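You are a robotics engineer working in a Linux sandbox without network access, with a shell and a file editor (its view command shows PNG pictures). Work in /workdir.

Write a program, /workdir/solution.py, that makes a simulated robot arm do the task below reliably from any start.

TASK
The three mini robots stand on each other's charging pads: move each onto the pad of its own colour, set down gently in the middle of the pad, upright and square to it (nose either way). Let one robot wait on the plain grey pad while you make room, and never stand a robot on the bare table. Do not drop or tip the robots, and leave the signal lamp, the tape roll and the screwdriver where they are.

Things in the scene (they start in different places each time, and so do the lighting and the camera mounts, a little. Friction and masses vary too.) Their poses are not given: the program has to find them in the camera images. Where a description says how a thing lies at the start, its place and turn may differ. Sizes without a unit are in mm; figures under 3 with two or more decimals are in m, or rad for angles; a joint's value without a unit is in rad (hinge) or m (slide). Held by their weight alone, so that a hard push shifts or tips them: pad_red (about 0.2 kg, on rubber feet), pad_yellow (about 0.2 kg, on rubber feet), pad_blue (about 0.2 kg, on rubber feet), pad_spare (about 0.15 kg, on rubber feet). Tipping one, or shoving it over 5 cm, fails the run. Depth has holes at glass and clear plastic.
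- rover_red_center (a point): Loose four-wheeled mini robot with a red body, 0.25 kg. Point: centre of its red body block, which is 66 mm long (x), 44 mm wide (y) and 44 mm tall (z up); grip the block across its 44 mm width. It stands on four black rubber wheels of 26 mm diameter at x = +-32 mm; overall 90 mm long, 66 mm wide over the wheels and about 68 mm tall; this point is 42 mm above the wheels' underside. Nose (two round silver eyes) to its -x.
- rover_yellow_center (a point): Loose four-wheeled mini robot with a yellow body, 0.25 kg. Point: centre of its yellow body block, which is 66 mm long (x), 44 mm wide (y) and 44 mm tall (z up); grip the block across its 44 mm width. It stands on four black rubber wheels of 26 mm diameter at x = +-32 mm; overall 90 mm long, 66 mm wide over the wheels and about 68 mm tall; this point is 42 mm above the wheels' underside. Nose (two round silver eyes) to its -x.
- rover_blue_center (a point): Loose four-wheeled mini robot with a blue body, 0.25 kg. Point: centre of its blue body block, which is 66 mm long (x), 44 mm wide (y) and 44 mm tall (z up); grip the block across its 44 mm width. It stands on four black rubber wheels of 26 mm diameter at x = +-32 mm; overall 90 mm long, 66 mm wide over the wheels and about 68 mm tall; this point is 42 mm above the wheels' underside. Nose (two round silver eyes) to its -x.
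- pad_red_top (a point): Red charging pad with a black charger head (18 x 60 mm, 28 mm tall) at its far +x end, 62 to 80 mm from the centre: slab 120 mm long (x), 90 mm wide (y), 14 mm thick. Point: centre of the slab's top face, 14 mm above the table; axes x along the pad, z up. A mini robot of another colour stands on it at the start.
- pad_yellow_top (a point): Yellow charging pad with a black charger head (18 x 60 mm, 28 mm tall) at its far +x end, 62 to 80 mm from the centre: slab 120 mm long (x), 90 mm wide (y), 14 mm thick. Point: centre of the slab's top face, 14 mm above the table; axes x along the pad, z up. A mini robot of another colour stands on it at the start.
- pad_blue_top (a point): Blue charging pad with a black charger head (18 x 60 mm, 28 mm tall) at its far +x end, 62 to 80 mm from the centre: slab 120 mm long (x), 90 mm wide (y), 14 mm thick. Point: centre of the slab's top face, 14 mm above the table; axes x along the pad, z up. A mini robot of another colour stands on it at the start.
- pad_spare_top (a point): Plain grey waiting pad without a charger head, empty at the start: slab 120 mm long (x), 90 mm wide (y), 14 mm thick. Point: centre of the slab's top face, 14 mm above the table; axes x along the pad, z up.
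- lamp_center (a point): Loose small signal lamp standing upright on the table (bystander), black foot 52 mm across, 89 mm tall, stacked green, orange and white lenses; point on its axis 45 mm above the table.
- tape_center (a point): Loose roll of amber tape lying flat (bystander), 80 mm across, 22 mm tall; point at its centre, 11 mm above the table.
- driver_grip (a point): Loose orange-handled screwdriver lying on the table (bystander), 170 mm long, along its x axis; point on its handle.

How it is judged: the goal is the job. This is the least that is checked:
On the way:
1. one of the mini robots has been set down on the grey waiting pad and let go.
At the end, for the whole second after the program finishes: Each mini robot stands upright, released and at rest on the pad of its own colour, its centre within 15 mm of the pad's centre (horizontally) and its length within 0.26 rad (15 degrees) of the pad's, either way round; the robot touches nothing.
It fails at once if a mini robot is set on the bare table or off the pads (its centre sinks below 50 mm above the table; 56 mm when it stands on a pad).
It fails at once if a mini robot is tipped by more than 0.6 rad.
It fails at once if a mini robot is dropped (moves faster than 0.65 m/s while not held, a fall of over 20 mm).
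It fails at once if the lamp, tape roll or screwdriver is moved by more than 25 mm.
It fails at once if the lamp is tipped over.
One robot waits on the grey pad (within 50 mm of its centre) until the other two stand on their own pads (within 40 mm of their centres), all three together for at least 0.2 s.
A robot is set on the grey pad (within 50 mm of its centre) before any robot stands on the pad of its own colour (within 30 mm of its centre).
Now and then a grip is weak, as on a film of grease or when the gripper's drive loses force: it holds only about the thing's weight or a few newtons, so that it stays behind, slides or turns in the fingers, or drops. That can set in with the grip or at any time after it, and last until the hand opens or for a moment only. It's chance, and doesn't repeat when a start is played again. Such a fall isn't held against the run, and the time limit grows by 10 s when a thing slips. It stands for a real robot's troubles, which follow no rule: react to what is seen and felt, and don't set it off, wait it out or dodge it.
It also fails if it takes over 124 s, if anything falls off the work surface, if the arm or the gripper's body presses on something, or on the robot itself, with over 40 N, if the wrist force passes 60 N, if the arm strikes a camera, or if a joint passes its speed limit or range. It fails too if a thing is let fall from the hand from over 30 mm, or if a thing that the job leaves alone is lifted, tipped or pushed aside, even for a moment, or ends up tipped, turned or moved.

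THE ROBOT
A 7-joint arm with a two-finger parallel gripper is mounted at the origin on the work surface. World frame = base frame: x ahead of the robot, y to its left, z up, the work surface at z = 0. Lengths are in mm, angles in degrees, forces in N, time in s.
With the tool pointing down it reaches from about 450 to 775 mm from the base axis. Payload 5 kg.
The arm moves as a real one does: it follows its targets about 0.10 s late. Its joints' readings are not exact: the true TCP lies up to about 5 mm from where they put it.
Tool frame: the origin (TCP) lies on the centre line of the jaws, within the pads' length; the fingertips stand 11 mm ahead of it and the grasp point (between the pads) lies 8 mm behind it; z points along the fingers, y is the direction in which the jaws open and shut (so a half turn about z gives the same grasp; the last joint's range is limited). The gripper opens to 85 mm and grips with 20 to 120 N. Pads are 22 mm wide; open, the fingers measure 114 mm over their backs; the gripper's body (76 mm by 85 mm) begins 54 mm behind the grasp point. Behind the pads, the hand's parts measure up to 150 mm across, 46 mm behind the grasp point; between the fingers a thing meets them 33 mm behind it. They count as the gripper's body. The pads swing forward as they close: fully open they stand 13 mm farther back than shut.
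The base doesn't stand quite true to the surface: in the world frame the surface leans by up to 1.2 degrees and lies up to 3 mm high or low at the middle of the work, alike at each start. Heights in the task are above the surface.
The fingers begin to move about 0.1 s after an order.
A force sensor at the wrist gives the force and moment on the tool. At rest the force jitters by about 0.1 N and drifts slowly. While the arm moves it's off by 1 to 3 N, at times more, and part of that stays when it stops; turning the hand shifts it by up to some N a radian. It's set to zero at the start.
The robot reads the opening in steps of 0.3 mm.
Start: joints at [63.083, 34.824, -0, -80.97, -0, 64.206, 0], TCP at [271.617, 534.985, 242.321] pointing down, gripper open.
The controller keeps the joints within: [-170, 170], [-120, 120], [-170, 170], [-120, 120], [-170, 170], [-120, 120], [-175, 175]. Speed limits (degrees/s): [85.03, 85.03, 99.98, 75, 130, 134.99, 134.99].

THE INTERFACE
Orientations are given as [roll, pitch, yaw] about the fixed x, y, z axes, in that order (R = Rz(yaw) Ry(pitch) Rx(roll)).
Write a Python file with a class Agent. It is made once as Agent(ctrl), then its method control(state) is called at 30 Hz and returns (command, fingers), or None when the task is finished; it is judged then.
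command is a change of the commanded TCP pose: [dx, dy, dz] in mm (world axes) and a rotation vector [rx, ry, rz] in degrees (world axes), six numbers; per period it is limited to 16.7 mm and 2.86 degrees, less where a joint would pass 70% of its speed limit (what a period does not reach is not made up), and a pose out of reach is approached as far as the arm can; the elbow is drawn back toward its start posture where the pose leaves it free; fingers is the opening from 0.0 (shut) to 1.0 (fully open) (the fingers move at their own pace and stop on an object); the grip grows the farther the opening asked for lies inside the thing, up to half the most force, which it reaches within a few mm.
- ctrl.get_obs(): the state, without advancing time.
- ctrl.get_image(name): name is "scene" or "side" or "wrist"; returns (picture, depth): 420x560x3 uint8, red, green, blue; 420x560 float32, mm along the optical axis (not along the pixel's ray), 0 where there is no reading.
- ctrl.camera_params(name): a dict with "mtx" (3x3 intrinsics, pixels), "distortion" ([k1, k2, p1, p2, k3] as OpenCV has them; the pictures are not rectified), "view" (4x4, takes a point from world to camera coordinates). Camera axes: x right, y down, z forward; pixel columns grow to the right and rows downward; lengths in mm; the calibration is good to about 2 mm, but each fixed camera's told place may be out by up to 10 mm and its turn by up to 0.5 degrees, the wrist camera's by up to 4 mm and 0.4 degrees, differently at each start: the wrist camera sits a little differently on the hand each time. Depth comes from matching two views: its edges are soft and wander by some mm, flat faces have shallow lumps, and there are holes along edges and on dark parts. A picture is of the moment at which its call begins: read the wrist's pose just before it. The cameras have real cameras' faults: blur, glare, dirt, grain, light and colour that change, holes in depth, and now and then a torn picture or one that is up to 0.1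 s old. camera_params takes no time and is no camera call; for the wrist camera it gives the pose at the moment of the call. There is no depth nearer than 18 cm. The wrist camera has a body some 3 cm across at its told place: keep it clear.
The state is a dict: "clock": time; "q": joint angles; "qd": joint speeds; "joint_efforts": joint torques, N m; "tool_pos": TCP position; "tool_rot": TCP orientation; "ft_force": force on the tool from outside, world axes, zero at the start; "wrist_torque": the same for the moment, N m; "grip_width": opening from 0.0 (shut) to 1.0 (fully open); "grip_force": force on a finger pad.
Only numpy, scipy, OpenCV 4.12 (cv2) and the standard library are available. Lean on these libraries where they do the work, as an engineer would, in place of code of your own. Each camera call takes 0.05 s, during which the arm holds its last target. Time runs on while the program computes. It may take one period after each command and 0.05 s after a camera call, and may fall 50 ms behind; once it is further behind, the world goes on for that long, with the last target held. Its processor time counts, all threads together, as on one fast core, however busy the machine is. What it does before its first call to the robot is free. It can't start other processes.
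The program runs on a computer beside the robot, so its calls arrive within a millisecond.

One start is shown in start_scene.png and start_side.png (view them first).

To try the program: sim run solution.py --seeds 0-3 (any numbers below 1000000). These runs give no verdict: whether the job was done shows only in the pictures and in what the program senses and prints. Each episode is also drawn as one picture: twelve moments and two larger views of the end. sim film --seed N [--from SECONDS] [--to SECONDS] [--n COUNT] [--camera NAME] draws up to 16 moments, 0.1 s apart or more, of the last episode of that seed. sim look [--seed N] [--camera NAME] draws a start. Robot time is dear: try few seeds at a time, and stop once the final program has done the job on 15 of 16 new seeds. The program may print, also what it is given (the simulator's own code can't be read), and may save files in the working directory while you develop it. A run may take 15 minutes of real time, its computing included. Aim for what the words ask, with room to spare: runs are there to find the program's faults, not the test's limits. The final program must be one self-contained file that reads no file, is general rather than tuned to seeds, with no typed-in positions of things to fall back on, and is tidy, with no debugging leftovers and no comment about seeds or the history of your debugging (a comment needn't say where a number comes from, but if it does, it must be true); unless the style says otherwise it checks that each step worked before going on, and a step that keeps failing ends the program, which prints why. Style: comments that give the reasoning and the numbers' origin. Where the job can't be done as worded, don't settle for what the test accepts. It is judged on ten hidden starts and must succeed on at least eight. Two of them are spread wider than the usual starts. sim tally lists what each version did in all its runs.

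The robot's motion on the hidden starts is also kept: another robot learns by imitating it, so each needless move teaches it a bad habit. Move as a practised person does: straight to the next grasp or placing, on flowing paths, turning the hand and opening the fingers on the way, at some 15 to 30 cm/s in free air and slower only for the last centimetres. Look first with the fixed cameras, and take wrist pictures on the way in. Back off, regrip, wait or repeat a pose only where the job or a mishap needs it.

View /workdir/start_scene.png

View /workdir/start_side.png

```bash
cd /workdir; ls -la; sim --help; sim run --help; nproc; python3 -V
```

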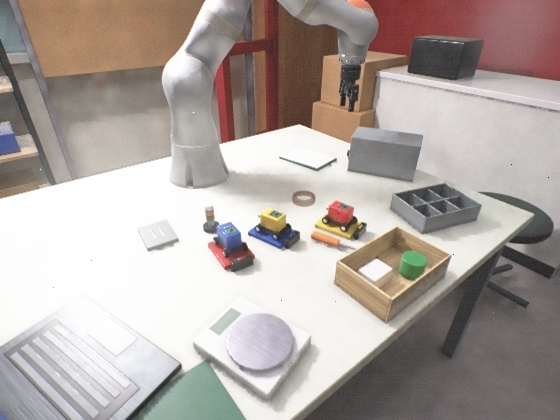

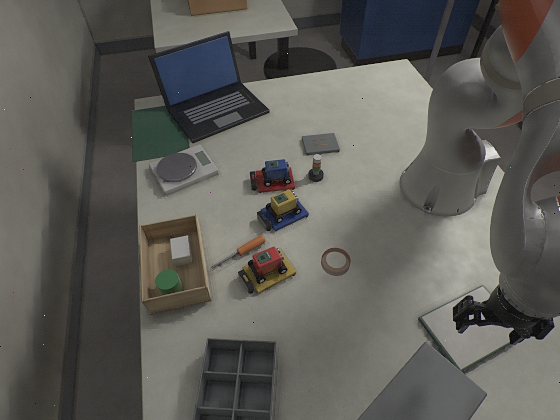

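```text
total 628
drwxr-xr-x  3 agent agent   4096 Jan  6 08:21 .
drwxr-xr-x 23 root  root    4096 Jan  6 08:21 ..
drwxr-xr-x  2 agent agent   4096 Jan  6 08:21 pics
-rw-r--r--  1 agent agent 315362 Jan  1  1970 start_scene.png
-rw-r--r--  1 agent agent 315178 Jan  1  1970 start_side.png
usage: sim [-h] {run,look,film,tally} ...

positional arguments:
  {run,look,film,tally}

options:
  -h, --help            show this help message and exit
usage: sim run [-h] [--seeds SEEDS] [--film] program

positional arguments:
  program

options:
  -h, --help     show this help message and exit
  --seeds SEEDS
  --film
4
Python 3.13.15
```

```bash
cd /workdir; sim look --help; sim film --help; mkdir -p data; cat > grab.py <<'E'
import numpy as np, pickle, time, os
class Agent:
    def __init__(s, ctrl):
        s.c=ctrl
    def control(s, st):
        d={'st':st}
        for n in ['scene','side','wrist']:
            d[n]=[(s.c.camera_params(n),)+tuple(s.c.get_image(n)) for _ in range(2)]
        k=len(os.listdir('/workdir/data'))
        name='/workdir/data/g%d.pkl'%(time.time_ns())
        pickle.dump(d,open(name,'wb'))
        print(name); print(st)
        for n in ['scene','side','wrist']: print(n,d[n][0][0])
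        return None
E
time sim run grab.py --seeds 0-3; ls data pics
```

```text
usage: sim look [-h] [--seed SEED] [--camera CAMERA]

options:
  -h, --help       show this help message and exit
  --seed SEED
  --camera CAMERA
usage: sim film [-h] [--seed SEED] [--from START] [--to STOP] [--n N]
                [--camera CAMERA]

options:
  -h, --help       show this help message and exit
  --seed SEED
  --from START
  --to STOP
  --n N
  --camera CAMERA
seed 0: ran (1.6 s)
  peaks (forces smoothed over 0.04 s; joint_speed as a share of its limit): {'wrist_N': 0.03, 'joint_speed': 0.0}
  printed:
    /workdir/data/g1799223735850893952.pkl
    {'clock': 0.0, 'q': array([ 6.30815923e+01,  3.48237949e+01,  2.03341557e-03, -8.09699693e+01,
           -2.58097700e-06,  6.42029177e+01,  2.00284796e-03]), 'qd': array([-0.06476295, -0.01804912, -0.03853975,  0.00563439,  0.01906802,
            0.08609652,  0.01452996]), 'joint_efforts': array([ 5.05319981e-01, -5.85365088e+01, -1.85712140e-01,  2.36673485e+01,
           -6.13322313e-01,  5.24164270e-02,  8.89023799e-03]), 'tool_pos': array([271.61776067, 535.00567091, 242.32984805]), 'tool_rot': array([-1.79998841e+02, -3.31810531e-03,  6.30812598e+01]), 'ft_force': array([0., 0., 0.]), 'wrist_torque': array([-0.00222436, -0.0014388 , -0.00334578]), 'grip_force': 0.0, 'grip_width': 1.001592505854801}
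    scene {'mtx': array([[338.4675 ,   0.     , 280.66375],
           [  0.     , 337.91625, 210.34   ],
           [  0.     ,   0.     ,   1.     ]]), 'distortion': array([0., 0., 0., 0., 0.]), 'view': array([[ 6.37057102e-01,  7.70535611e-01,  2.08115555e-02,
            -3.30547375e+02],
           [ 4.26599602e-01, -3.29955909e-01, -8.42105622e-01,
            -1.55851850e+02],
           [-6.42005474e-01,  5.45347568e-01, -5.38910940e-01,
             1.35981457e+03],
           [ 0.00000000e+00,  0.00000000e+00,  0.00000000e+00,
             1.00000000e+00]])}
    side {'mtx': array([[398.3,   0. , 279.5],
           [  0. , 398.3, 209.5],
           [  0. ,   0. ,   1. ]]), 'distortion': array([-0.,  0.,  0.,  0.,  0.]), 'view': array([[-9.72996281e-01,  2.30744133e-01,  5.94833325e-03,
             5.04301949e+02],
           [ 1.71556048e-01,  7.40173878e-01, -6.50162405e-01,
            -4.46461550e+01],
           [-1.54423961e-01, -6.31585129e-01, -7.59771982e-01,
             1.26582526e+03],
           [ 0.00000000e+00,  0.00000000e+00,  0.00000000e+00,
             1.00000000e+00]])}
    wrist {'mtx': array([[378.35 ,   0.   , 280.375],
           [  0.   , 378.175, 209.85 ],
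           [  0.   ,   0.   ,   1.   ]]), 'distortion': array([-0.028 ,  0.0185,  0.    ,  0.    ,  0.    ]), 'view': array([[ 8.91745372e-01, -4.52537122e-01,  5.87253122e-04,
            -8.27261642e+00],
           [-4.28297466e-01, -8.43559569e-01,  3.23988480e-01,
             5.24848052e+02],
           [-1.46121431e-01, -2.89166747e-01, -9.46060844e-01,
             5.75713730e+02],
           [ 0.00000000e+00,  0.00000000e+00,  0.00000000e+00,
             1.00000000e+00]])}
seed 1: ran (1.6 s)
  peaks (forces smoothed over 0.04 s; joint_speed as a share of its limit): {'wrist_N': 0.03, 'joint_speed': 0.0}
  printed:
    /workdir/data/g1799223735934125306.pkl
    {'clock': 0.0, 'q': array([ 6.30828779e+01,  3.48249731e+01,  2.40556208e-04, -8.09712489e+01,
            3.60580349e-04,  6.42063182e+01, -5.38200217e-04]), 'qd': array([-0.05566758,  0.00504986,  0.08012701,  0.05944216,  0.02687555,
            0.03888445,  0.03234945]), 'joint_efforts': array([ 5.06625778e-01, -5.85267924e+01, -1.81041125e-01,  2.36789147e+01,
           -6.04667092e-01,  5.61481948e-02,  8.73810572e-03]), 'tool_pos': array([271.60638684, 534.97795206, 242.30946655]), 'tool_rot': array([-1.79999538e+02,  2.54013703e-03,  6.30834567e+01]), 'ft_force': array([0., 0., 0.]), 'wrist_torque': array([ 0.00330165, -0.00755403,  0.00223494]), 'grip_force': 0.0, 'grip_width': 1.001592505854801}
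    scene {'mtx': array([[338.4675 ,   0.     , 280.66375],
           [  0.     , 337.91625, 210.34   ],
           [  0.     ,   0.     ,   1.     ]]), 'distortion': array([0., 0., 0., 0., 0.]), 'view': array([[ 6.51474861e-01,  7.58179493e-01,  2.72829947e-02,
            -3.44884346e+02],
           [ 4.00414966e-01, -3.13071444e-01, -8.61193431e-01,
            -1.49760325e+02],
           [-6.44397673e-01,  5.71970390e-01, -5.07544591e-01,
             1.35098814e+03],
           [ 0.00000000e+00,  0.00000000e+00,  0.00000000e+00,
             1.00000000e+00]])}
    side {'mtx': array([[398.3,   0. , 279.5],
           [  0. , 398.3, 209.5],
           [  0. ,   0. ,   1. ]]), 'distortion': array([-0.,  0.,  0.,  0.,  0.]), 'view': array([[-9.62943522e-01,  2.68561450e-01, -2.47895339e-02,
             4.94973346e+02],
           [ 2.20383404e-01,  7.30538632e-01, -6.46331543e-01,
            -7.54076720e+01],
           [-1.55470024e-01, -6.27843974e-01, -7.62653929e-01,
             1.28657122e+03],
           [ 0.00000000e+00,  0.00000000e+00,  0.00000000e+00,
             1.00000000e+00]])}
    wrist {'mtx': array([[378.35 ,   0.   , 280.375],
           [  0.   , 378.175, 209.85 ],
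           [  0.   ,   0.   ,   1.   ]]), 'distortion': array([-0.028 ,  0.0185,  0.    ,  0.    ,  0.    ]), 'view': array([[ 8.91745372e-01, -4.52537122e-01,  5.87253122e-04,
            -8.27536540e+00],
           [-4.28297466e-01, -8.43559569e-01,  3.23988480e-01,
             5.24847046e+02],
           [-1.46121431e-01, -2.89166747e-01, -9.46060844e-01,
             5.75716510e+02],
           [ 0.00000000e+00,  0.00000000e+00,  0.00000000e+00,
             1.00000000e+00]])}
seed 2: ran (1.6 s)
  peaks (forces smoothed over 0.04 s; joint_speed as a share of its limit): {'wrist_N': 0.03, 'joint_speed': 0.0}
  printed:
    /workdir/data/g1799223735824679223.pkl
    {'clock': 0.0, 'q': array([ 6.30846083e+01,  3.48250171e+01,  1.06739101e-03, -8.09700891e+01,
           -1.03810283e-03,  6.42073496e+01,  3.18563750e-04]), 'qd': array([ 0.03620809,  0.02986626,  0.05024619, -0.03971016,  0.01919736,
            0.00714798,  0.01312296]), 'joint_efforts': array([ 5.05144694e-01, -5.85357109e+01, -1.95563012e-01,  2.36672425e+01,
           -6.10660409e-01,  5.30758634e-02, -1.61955528e-03]), 'tool_pos': array([271.5905262 , 534.99057902, 242.31629569]), 'tool_rot': array([1.79999675e+02, 2.45574522e-03, 6.30856177e+01]), 'ft_force': array([0., 0., 0.]), 'wrist_torque': array([ 0.00083151,  0.00433804, -0.00236266]), 'grip_force': 0.0, 'grip_width': 1.001592505854801}
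    scene {'mtx': array([[338.4675 ,   0.     , 280.66375],
           [  0.     , 337.91625, 210.34   ],
           [  0.     ,   0.     ,   1.     ]]), 'distortion': array([0., 0., 0., 0., 0.]), 'view': array([[ 6.29332366e-01,  7.77135502e-01, -1.08834721e-03,
            -3.23745095e+02],
           [ 4.16952828e-01, -3.38833875e-01, -8.43410899e-01,
            -1.68172888e+02],
           [-6.55813321e-01,  5.30331987e-01, -5.37267969e-01,
             1.36395935e+03],
           [ 0.00000000e+00,  0.00000000e+00,  0.00000000e+00,
             1.00000000e+00]])}
    side {'mtx': array([[398.3,   0. , 279.5],
           [  0. , 398.3, 209.5],
           [  0. ,   0. ,   1. ]]), 'distortion': array([-0.,  0.,  0.,  0.,  0.]), 'view': array([[-9.76851775e-01,  2.13566796e-01, -1.22406581e-02,
             5.28973560e+02],
           [ 1.71544406e-01,  7.47886806e-01, -6.41278288e-01,
            -4.86778402e+01],
           [-1.27801123e-01, -6.28533650e-01, -7.67210743e-01,
             1.29295124e+03],
           [ 0.00000000e+00,  0.00000000e+00,  0.00000000e+00,
             1.00000000e+00]])}
    wrist {'mtx': array([[378.35 ,   0.   , 280.375],
           [  0.   , 378.175, 209.85 ],
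           [  0.   ,   0.   ,   1.   ]]), 'distortion': array([-0.028 ,  0.0185,  0.    ,  0.    ,  0.    ]), 'view': array([[ 8.91745372e-01, -4.52537122e-01,  5.87253122e-04,
            -8.27972039e+00],
           [-4.28297466e-01, -8.43559569e-01,  3.23988480e-01,
             5.24843741e+02],
           [-1.46121431e-01, -2.89166747e-01, -9.46060844e-01,
             5.75719717e+02],
           [ 0.00000000e+00,  0.00000000e+00,  0.00000000e+00,
             1.00000000e+00]])}
seed 3: ran (1.6 s)
  peaks (forces smoothed over 0.04 s; joint_speed as a share of its limit): {'wrist_N': 0.03, 'joint_speed': 0.0}
  printed:
    /workdir/data/g1799223735848159778.pkl
    {'clock': 0.0, 'q': array([ 6.30833615e+01,  3.48247857e+01, -2.16641378e-04, -8.09702352e+01,
            2.09083832e-03,  6.42056408e+01,  7.23944567e-04]), 'qd': array([ 0.00374141,  0.04214184,  0.0006974 , -0.02522843, -0.01093651,
           -0.04617246,  0.00501181]), 'joint_efforts': array([ 5.15009345e-01, -5.85315617e+01, -1.90490201e-01,  2.36583690e+01,
           -6.10913017e-01,  5.87154899e-02,  1.07659543e-02]), 'tool_pos': array([271.60428427, 534.99245102, 242.31779953]), 'tool_rot': array([-1.79998241e+02,  6.61798596e-04,  6.30815499e+01]), 'ft_force': array([0., 0., 0.]), 'wrist_torque': array([-0.00219739, -0.00305477, -0.00467128]), 'grip_force': 0.0, 'grip_width': 1.001592505854801}
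    scene {'mtx': array([[338.4675 ,   0.     , 280.66375],
           [  0.     , 337.91625, 210.34   ],
           [  0.     ,   0.     ,   1.     ]]), 'distortion': array([0., 0., 0., 0., 0.]), 'view': array([[ 6.31759483e-01,  7.75082404e-01,  1.12792816e-02,
            -3.24025908e+02],
           [ 4.24161795e-01, -3.33476339e-01, -8.41950297e-01,
            -1.78488626e+02],
           [-6.48819487e-01,  5.36694325e-01, -5.39437183e-01,
             1.36934050e+03],
           [ 0.00000000e+00,  0.00000000e+00,  0.00000000e+00,
             1.00000000e+00]])}
    side {'mtx': array([[398.3,   0. , 279.5],
           [  0. , 398.3, 209.5],
           [  0. ,   0. ,   1. ]]), 'distortion': array([-0.,  0.,  0.,  0.,  0.]), 'view': array([[-9.73460880e-01,  2.28667873e-01, -9.21515471e-03,
             4.93871871e+02],
           [ 1.75126207e-01,  7.18398339e-01, -6.73227034e-01,
            -2.46377759e+01],
           [-1.47325242e-01, -6.56973995e-01, -7.39378416e-01,
             1.27714960e+03],
           [ 0.00000000e+00,  0.00000000e+00,  0.00000000e+00,
             1.00000000e+00]])}
    wrist {'mtx': array([[378.35 ,   0.   , 280.375],
           [  0.   , 378.175, 209.85 ],
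           [  0.   ,   0.   ,   1.   ]]), 'distortion': array([-0.028 ,  0.0185,  0.    ,  0.    ,  0.    ]), 'view': array([[ 8.91745372e-01, -4.52537122e-01,  5.87253122e-04,
            -8.27471726e+00],
           [-4.28297466e-01, -8.43559569e-01,  3.23988480e-01,
             5.24845983e+02],
           [-1.46121431e-01, -2.89166747e-01, -9.46060844e-01,
             5.75714987e+02],
           [ 0.00000000e+00,  0.00000000e+00,  0.00000000e+00,
             1.00000000e+00]])}
4 run
data:
g1799223735824679223.pkl
g1799223735848159778.pkl
g1799223735850893952.pkl
g1799223735934125306.pkl

pics:

real	0m5.458s
user	0m0.019s
sys	0m0.007s
```

```bash
cd /workdir; sim run grab.py --seeds 4-11 >/dev/null; cat > viz.py <<'E'
import numpy as np, cv2, pickle, glob
def cloud(p,dep):
    v,u=np.mgrid[:420,:560]
    n=cv2.undistortPoints(np.stack([u,v],-1).reshape(-1,1,2).astype(np.float32),p['mtx'],p['distortion']).reshape(420,560,2)
    P=np.dstack([n*dep[...,None],dep]); T=np.linalg.inv(p['view'])
    return P@T[:3,:3].T+T[:3,3]
fs=sorted(glob.glob('data/g*.pkl'))
if __name__=='__main__':
  for cam in ['scene','side']:
    ims=[pickle.load(open(f,'rb'))[cam][0][1][...,::-1] for f in fs]
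    cv2.imwrite(f'm_{cam}.png',np.vstack([np.hstack(ims[i:i+3]) for i in range(0,12,3)]))
  d=pickle.load(open(fs[0],'rb'))
  rows=[]
  for cam in ['scene','side','wrist']:
    p,im,dep=d[cam][0]; W=cloud(p,dep)
    h=cv2.applyColorMap(np.clip((W[...,2]+15)*2.5,0,255).astype(np.uint8),cv2.COLORMAP_TURBO); h[dep==0]=0
    rows.append(np.hstack([im[...,::-1],h]))
    print(cam,np.linalg.inv(p['view'])[:3,3])
  cv2.imwrite('m_d.png',cv2.resize(np.vstack(rows),None,fx=1.4,fy=1.4))
  from scipy.spatial.transform import Rotation as R
  st=d['st'];T=np.eye(4);T[:3,:3]=R.from_euler('xyz',st['tool_rot'],degrees=True).as_matrix();T[:3,3]=st['tool_pos']
  print(np.round(np.linalg.inv(T)@np.linalg.inv(d['wrist'][0][0]['view']),3))
E
python3 viz.py
```

View /workdir/m_side.png

View /workdir/m_scene.png

View /workdir/m_d.png

```text
scene [1168.36614025 -528.74013807  590.62047727]
side [690.31979233 736.09768872 967.22502404]
wrist [316.29763575 605.46907661 374.62741801]
[[ 0.00000e+00 -9.46000e-01 -3.24000e-01  8.30760e+01]
 [ 1.00000e+00 -0.00000e+00  1.00000e-03  7.96300e+00]
 [-1.00000e-03 -3.24000e-01  9.46000e-01 -1.32315e+02]
 [ 0.00000e+00  0.00000e+00  0.00000e+00  1.00000e+00]]
```

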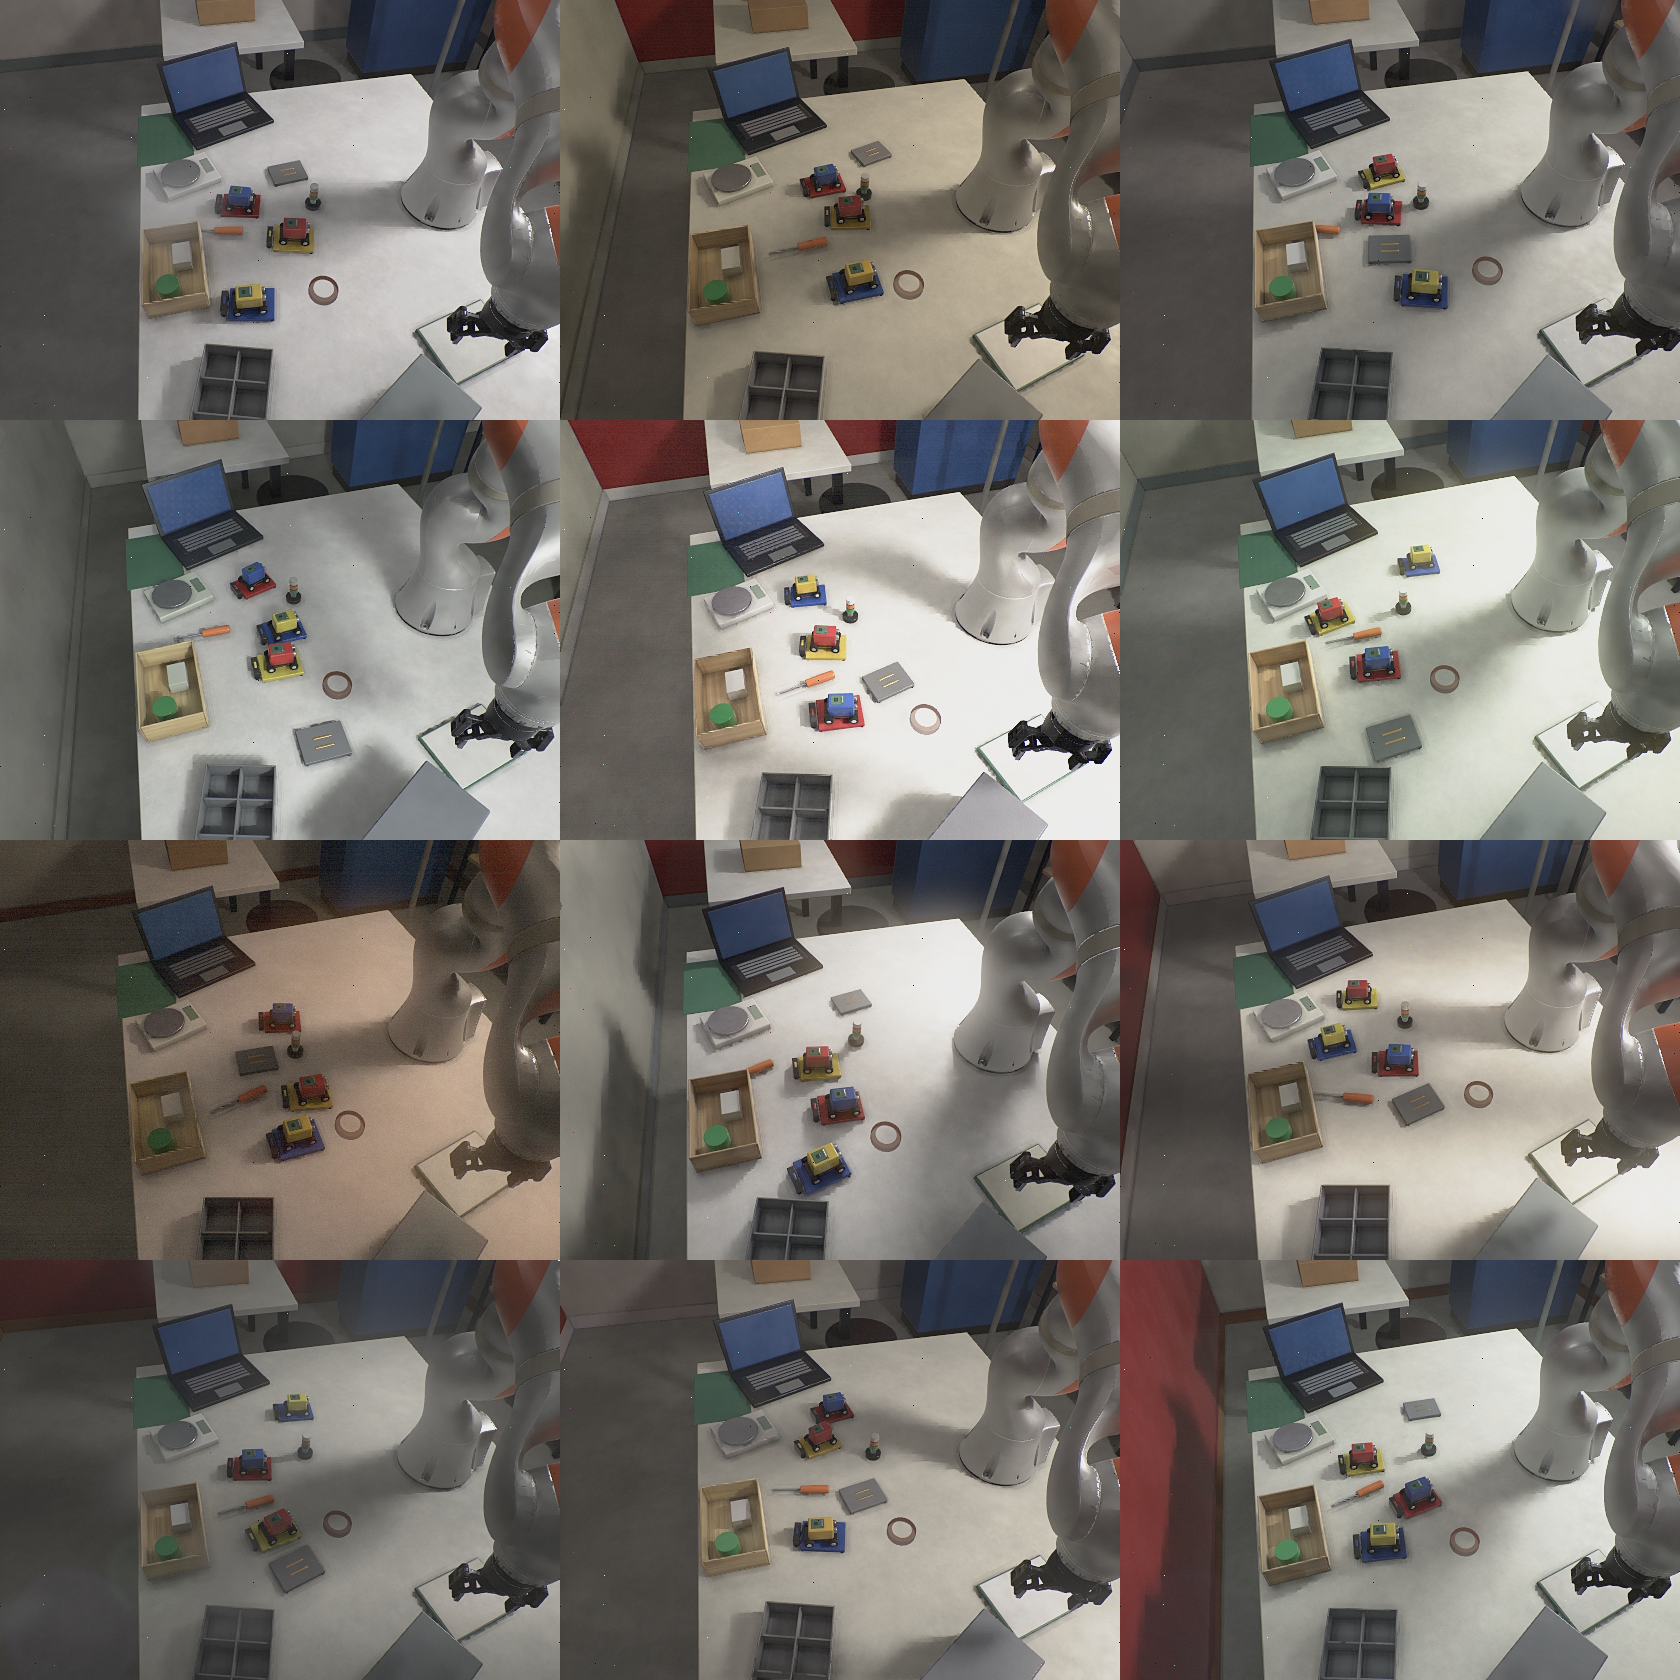

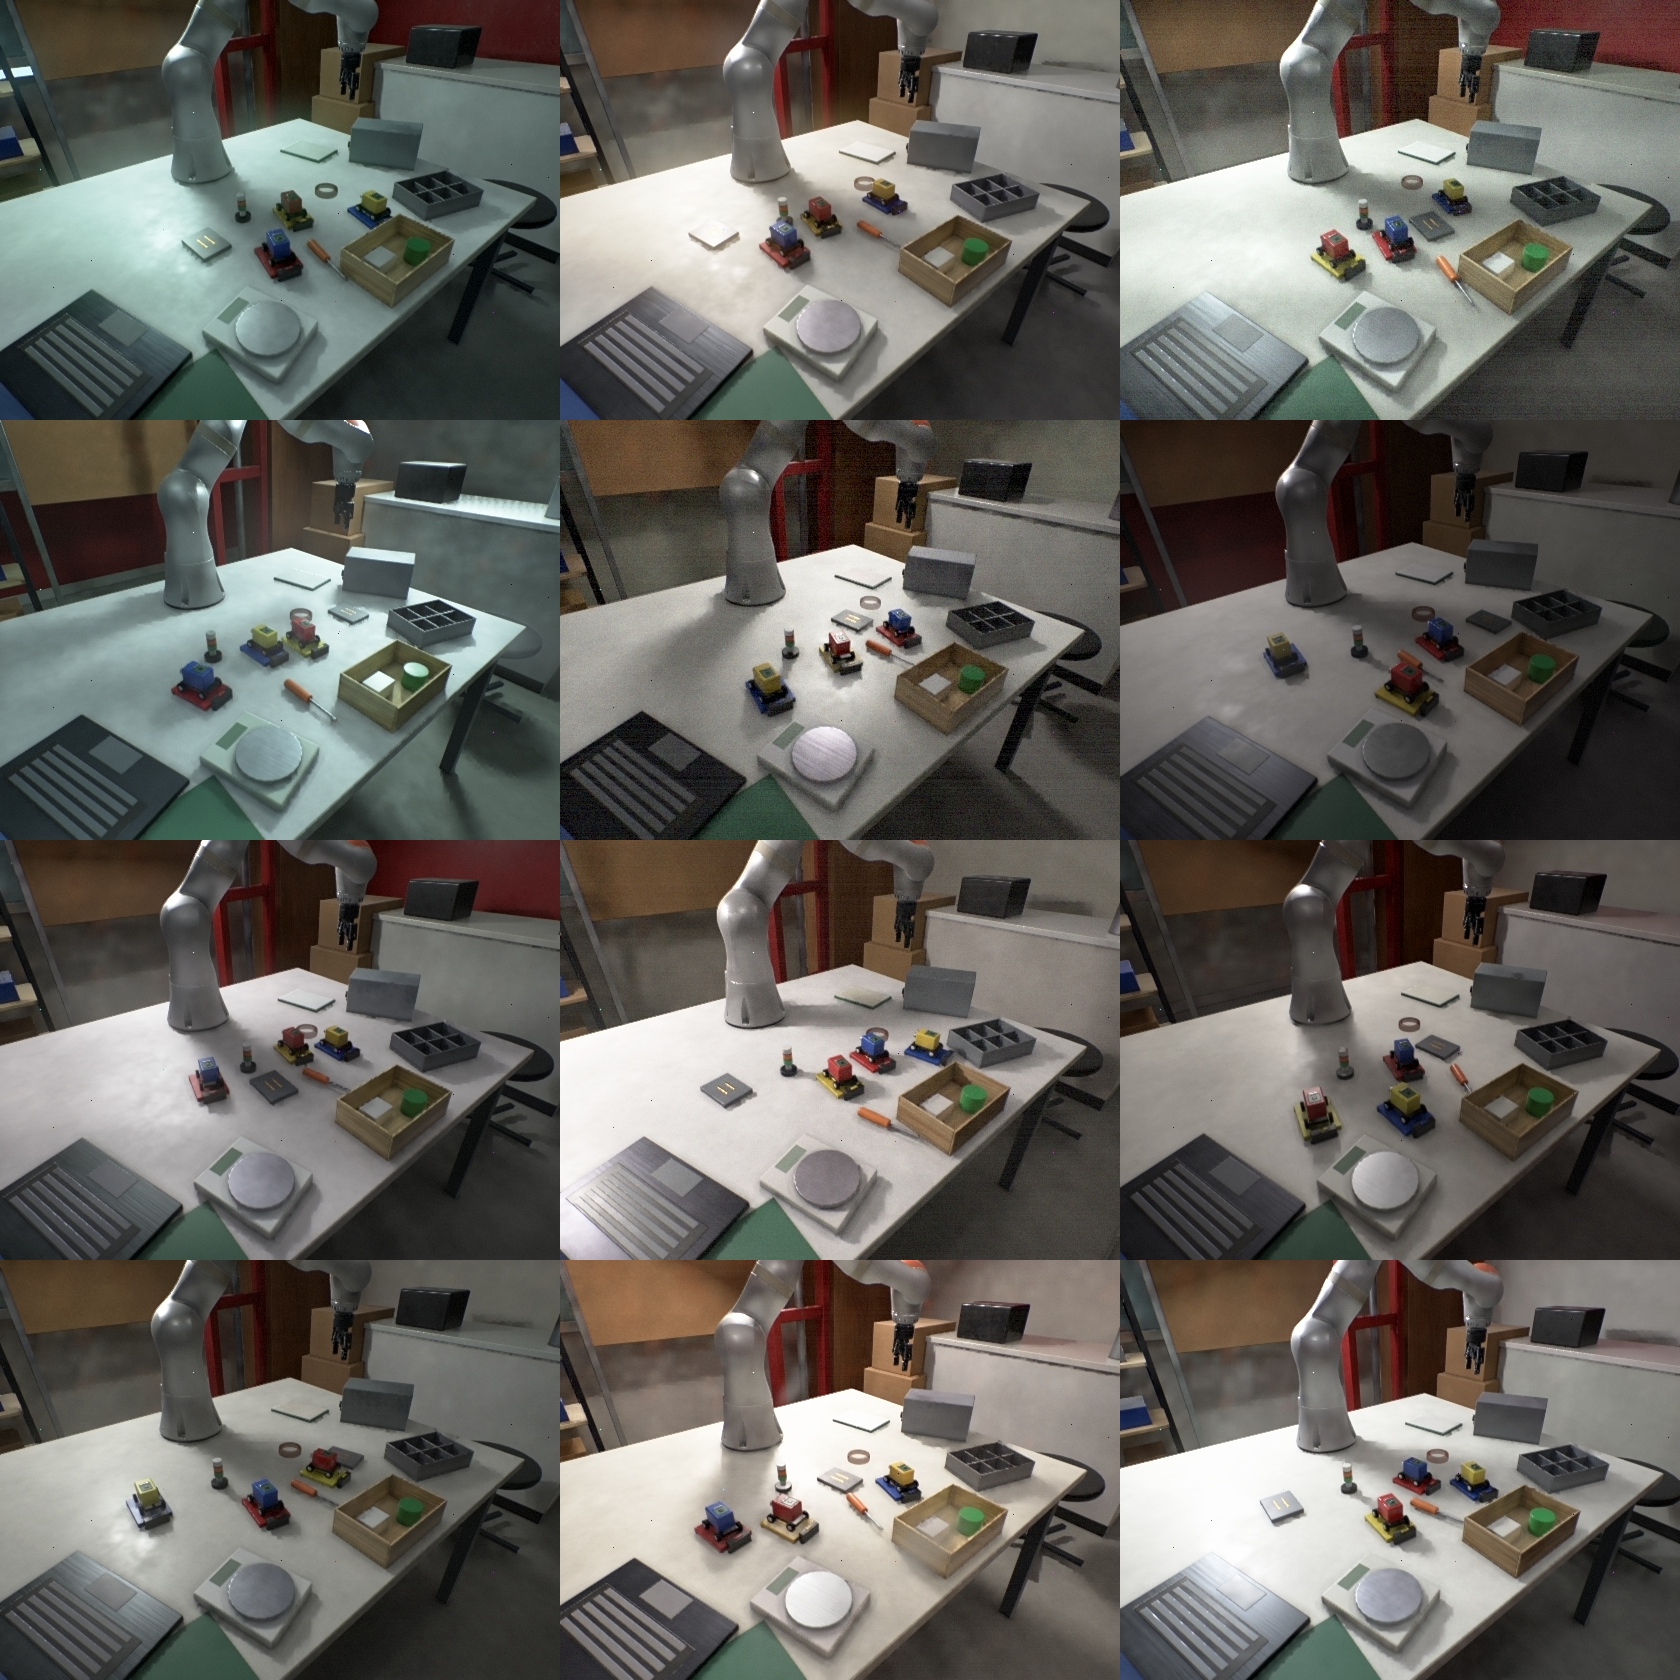

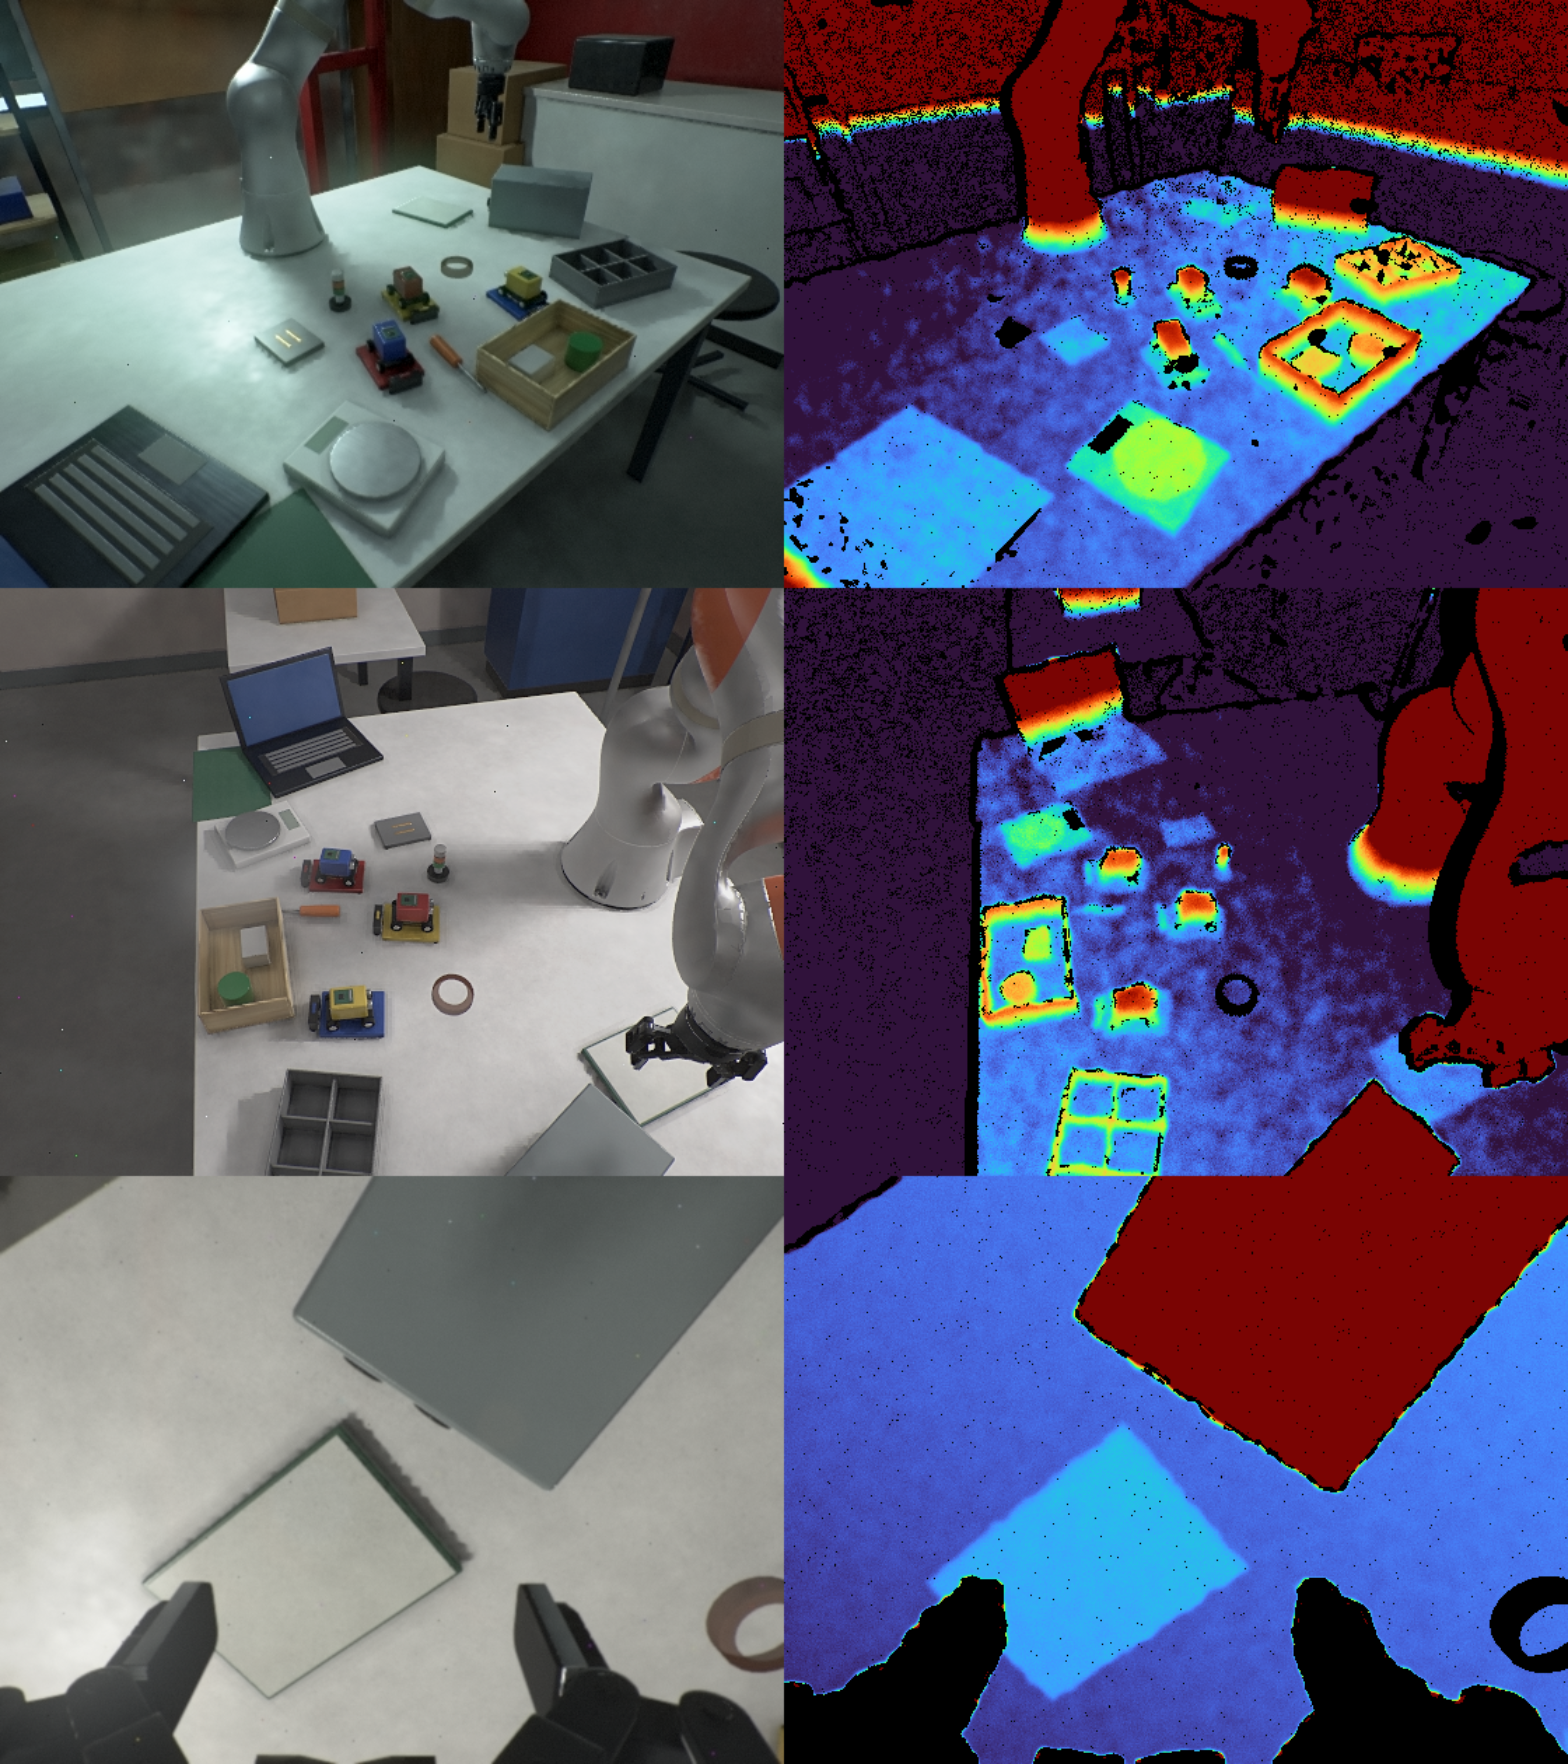

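```bash
cd /workdir; cat > viz2.py <<'E'
from viz import *
rows=[]
for f in fs:
  d=pickle.load(open(f,'rb'));row=[]
  for cam in ['side','scene']:
    p,im,dep=d[cam][0]; W=cloud(p,dep)
    r=np.hypot(W[...,0],W[...,1])
    m=(dep>0)&(r>250)&(r<800)&(W[...,0]>150)&(abs(W[...,2])<35)
    Q=W[m];A=np.c_[Q[:,:2],np.ones(len(Q))];k=np.ones(len(Q),bool)
    for t in [15,8,5,4,4]:
        c=np.linalg.lstsq(A[k],Q[k,2],rcond=None)[0];k=abs(A@c-Q[:,2])<t
    print(cam,np.round([np.degrees(c[0]),np.degrees(c[1]),c@[600,0,1],np.std((A@c-Q[:,2])[k])],2),np.median(im[m][k],0),end=' ')
    H=W[...,2]-W[...,:2]@c[:2]-c[2]
    X,Y=np.meshgrid(np.arange(250,850,2.),np.arange(-500,500,2.))
    P=np.dstack([X,Y,c[0]*X+c[1]*Y+c[2]+14])@p['view'][:3,:3].T+p['view'][:3,3]
    uv=(P/P[...,2:])@p['mtx'].T
    wb=np.clip(im/np.median(im[m][k],0)*200,0,255).astype(np.uint8)
    row.append(cv2.remap(wb[...,::-1],uv[...,0].astype('f'),uv[...,1].astype('f'),1))
    h=cv2.applyColorMap(np.clip((H+10)*5,0,255).astype(np.uint8),cv2.COLORMAP_TURBO); h[dep==0]=0
    row.append(cv2.remap(h,uv[...,0].astype('f'),uv[...,1].astype('f'),1))
  print()
  rows.append(np.hstack(row))
cv2.imwrite('m.png',np.vstack([rows[i] for i in (1,6,9)]))
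E
python3 viz2.py
python3 - <<'E'
import cv2,pickle,glob,numpy as np
fs=sorted(glob.glob('/workdir/data/g*.pkl'))
ims=[pickle.load(open(f,'rb'))['wrist'][0][1][260:,:,::-1] for f in fs]
cv2.imwrite('/workdir/m2.png',np.vstack([np.hstack(ims[i:i+2]) for i in range(0,12,2)]))
E
```

View /workdir/m.png

View /workdir/m2.png

```text
side [ 1.25  0.77 -9.02  2.06] [186. 184. 182.] scene [0.86 1.05 0.2  1.92] [148. 176. 169.] 
side [0.94 0.13 6.41 2.05] [159. 148. 130.] scene [  0.91   0.47 -10.24   1.95] [200. 195. 185.] 
side [ 0.53  0.75 -4.23  2.04] [157. 155. 147.] scene [0.59 0.93 8.35 1.9 ] [201. 210. 200.] 
side [0.73 0.45 1.85 2.05] [167. 169. 165.] scene [ 0.94  0.82 -4.26  1.86] [139. 161. 160.] 
side [ 0.99  0.81 -4.61  2.06] [227. 223. 217.] scene [ 0.65  0.36 -0.93  1.92] [151. 149. 144.] 
side [0.89 0.54 0.68 2.02] [206. 209. 194.] scene [0.7  0.71 0.84 1.92] [116. 113. 112.] 
side [ 0.6   0.81 -6.28  2.06] [146. 126. 111.] scene [0.57 0.62 9.62 1.91] [166. 163. 164.] 
side [1.24 0.49 4.72 2.05] [168. 163. 159.] scene [1.08 0.62 4.   1.94] [223. 218. 215.] 
side [ 0.9   0.68 12.58  2.06] [185. 177. 164.] scene [0.67 0.5  1.12 1.94] [149. 144. 138.] 
side [ 0.77  0.9  -4.02  2.07] [130. 127. 122.] scene [ 1.1   0.82 -2.3   1.93] [159. 160. 153.] 
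side [  0.69   0.92 -17.95   2.06] [170. 165. 155.] scene [1.05 0.98 4.51 1.93] [220. 212. 199.] 
side [0.77 0.27 7.09 2.04] [174. 174. 165.] scene [ 1.17  0.25 -6.29  1.89] [226. 227. 223.]
```

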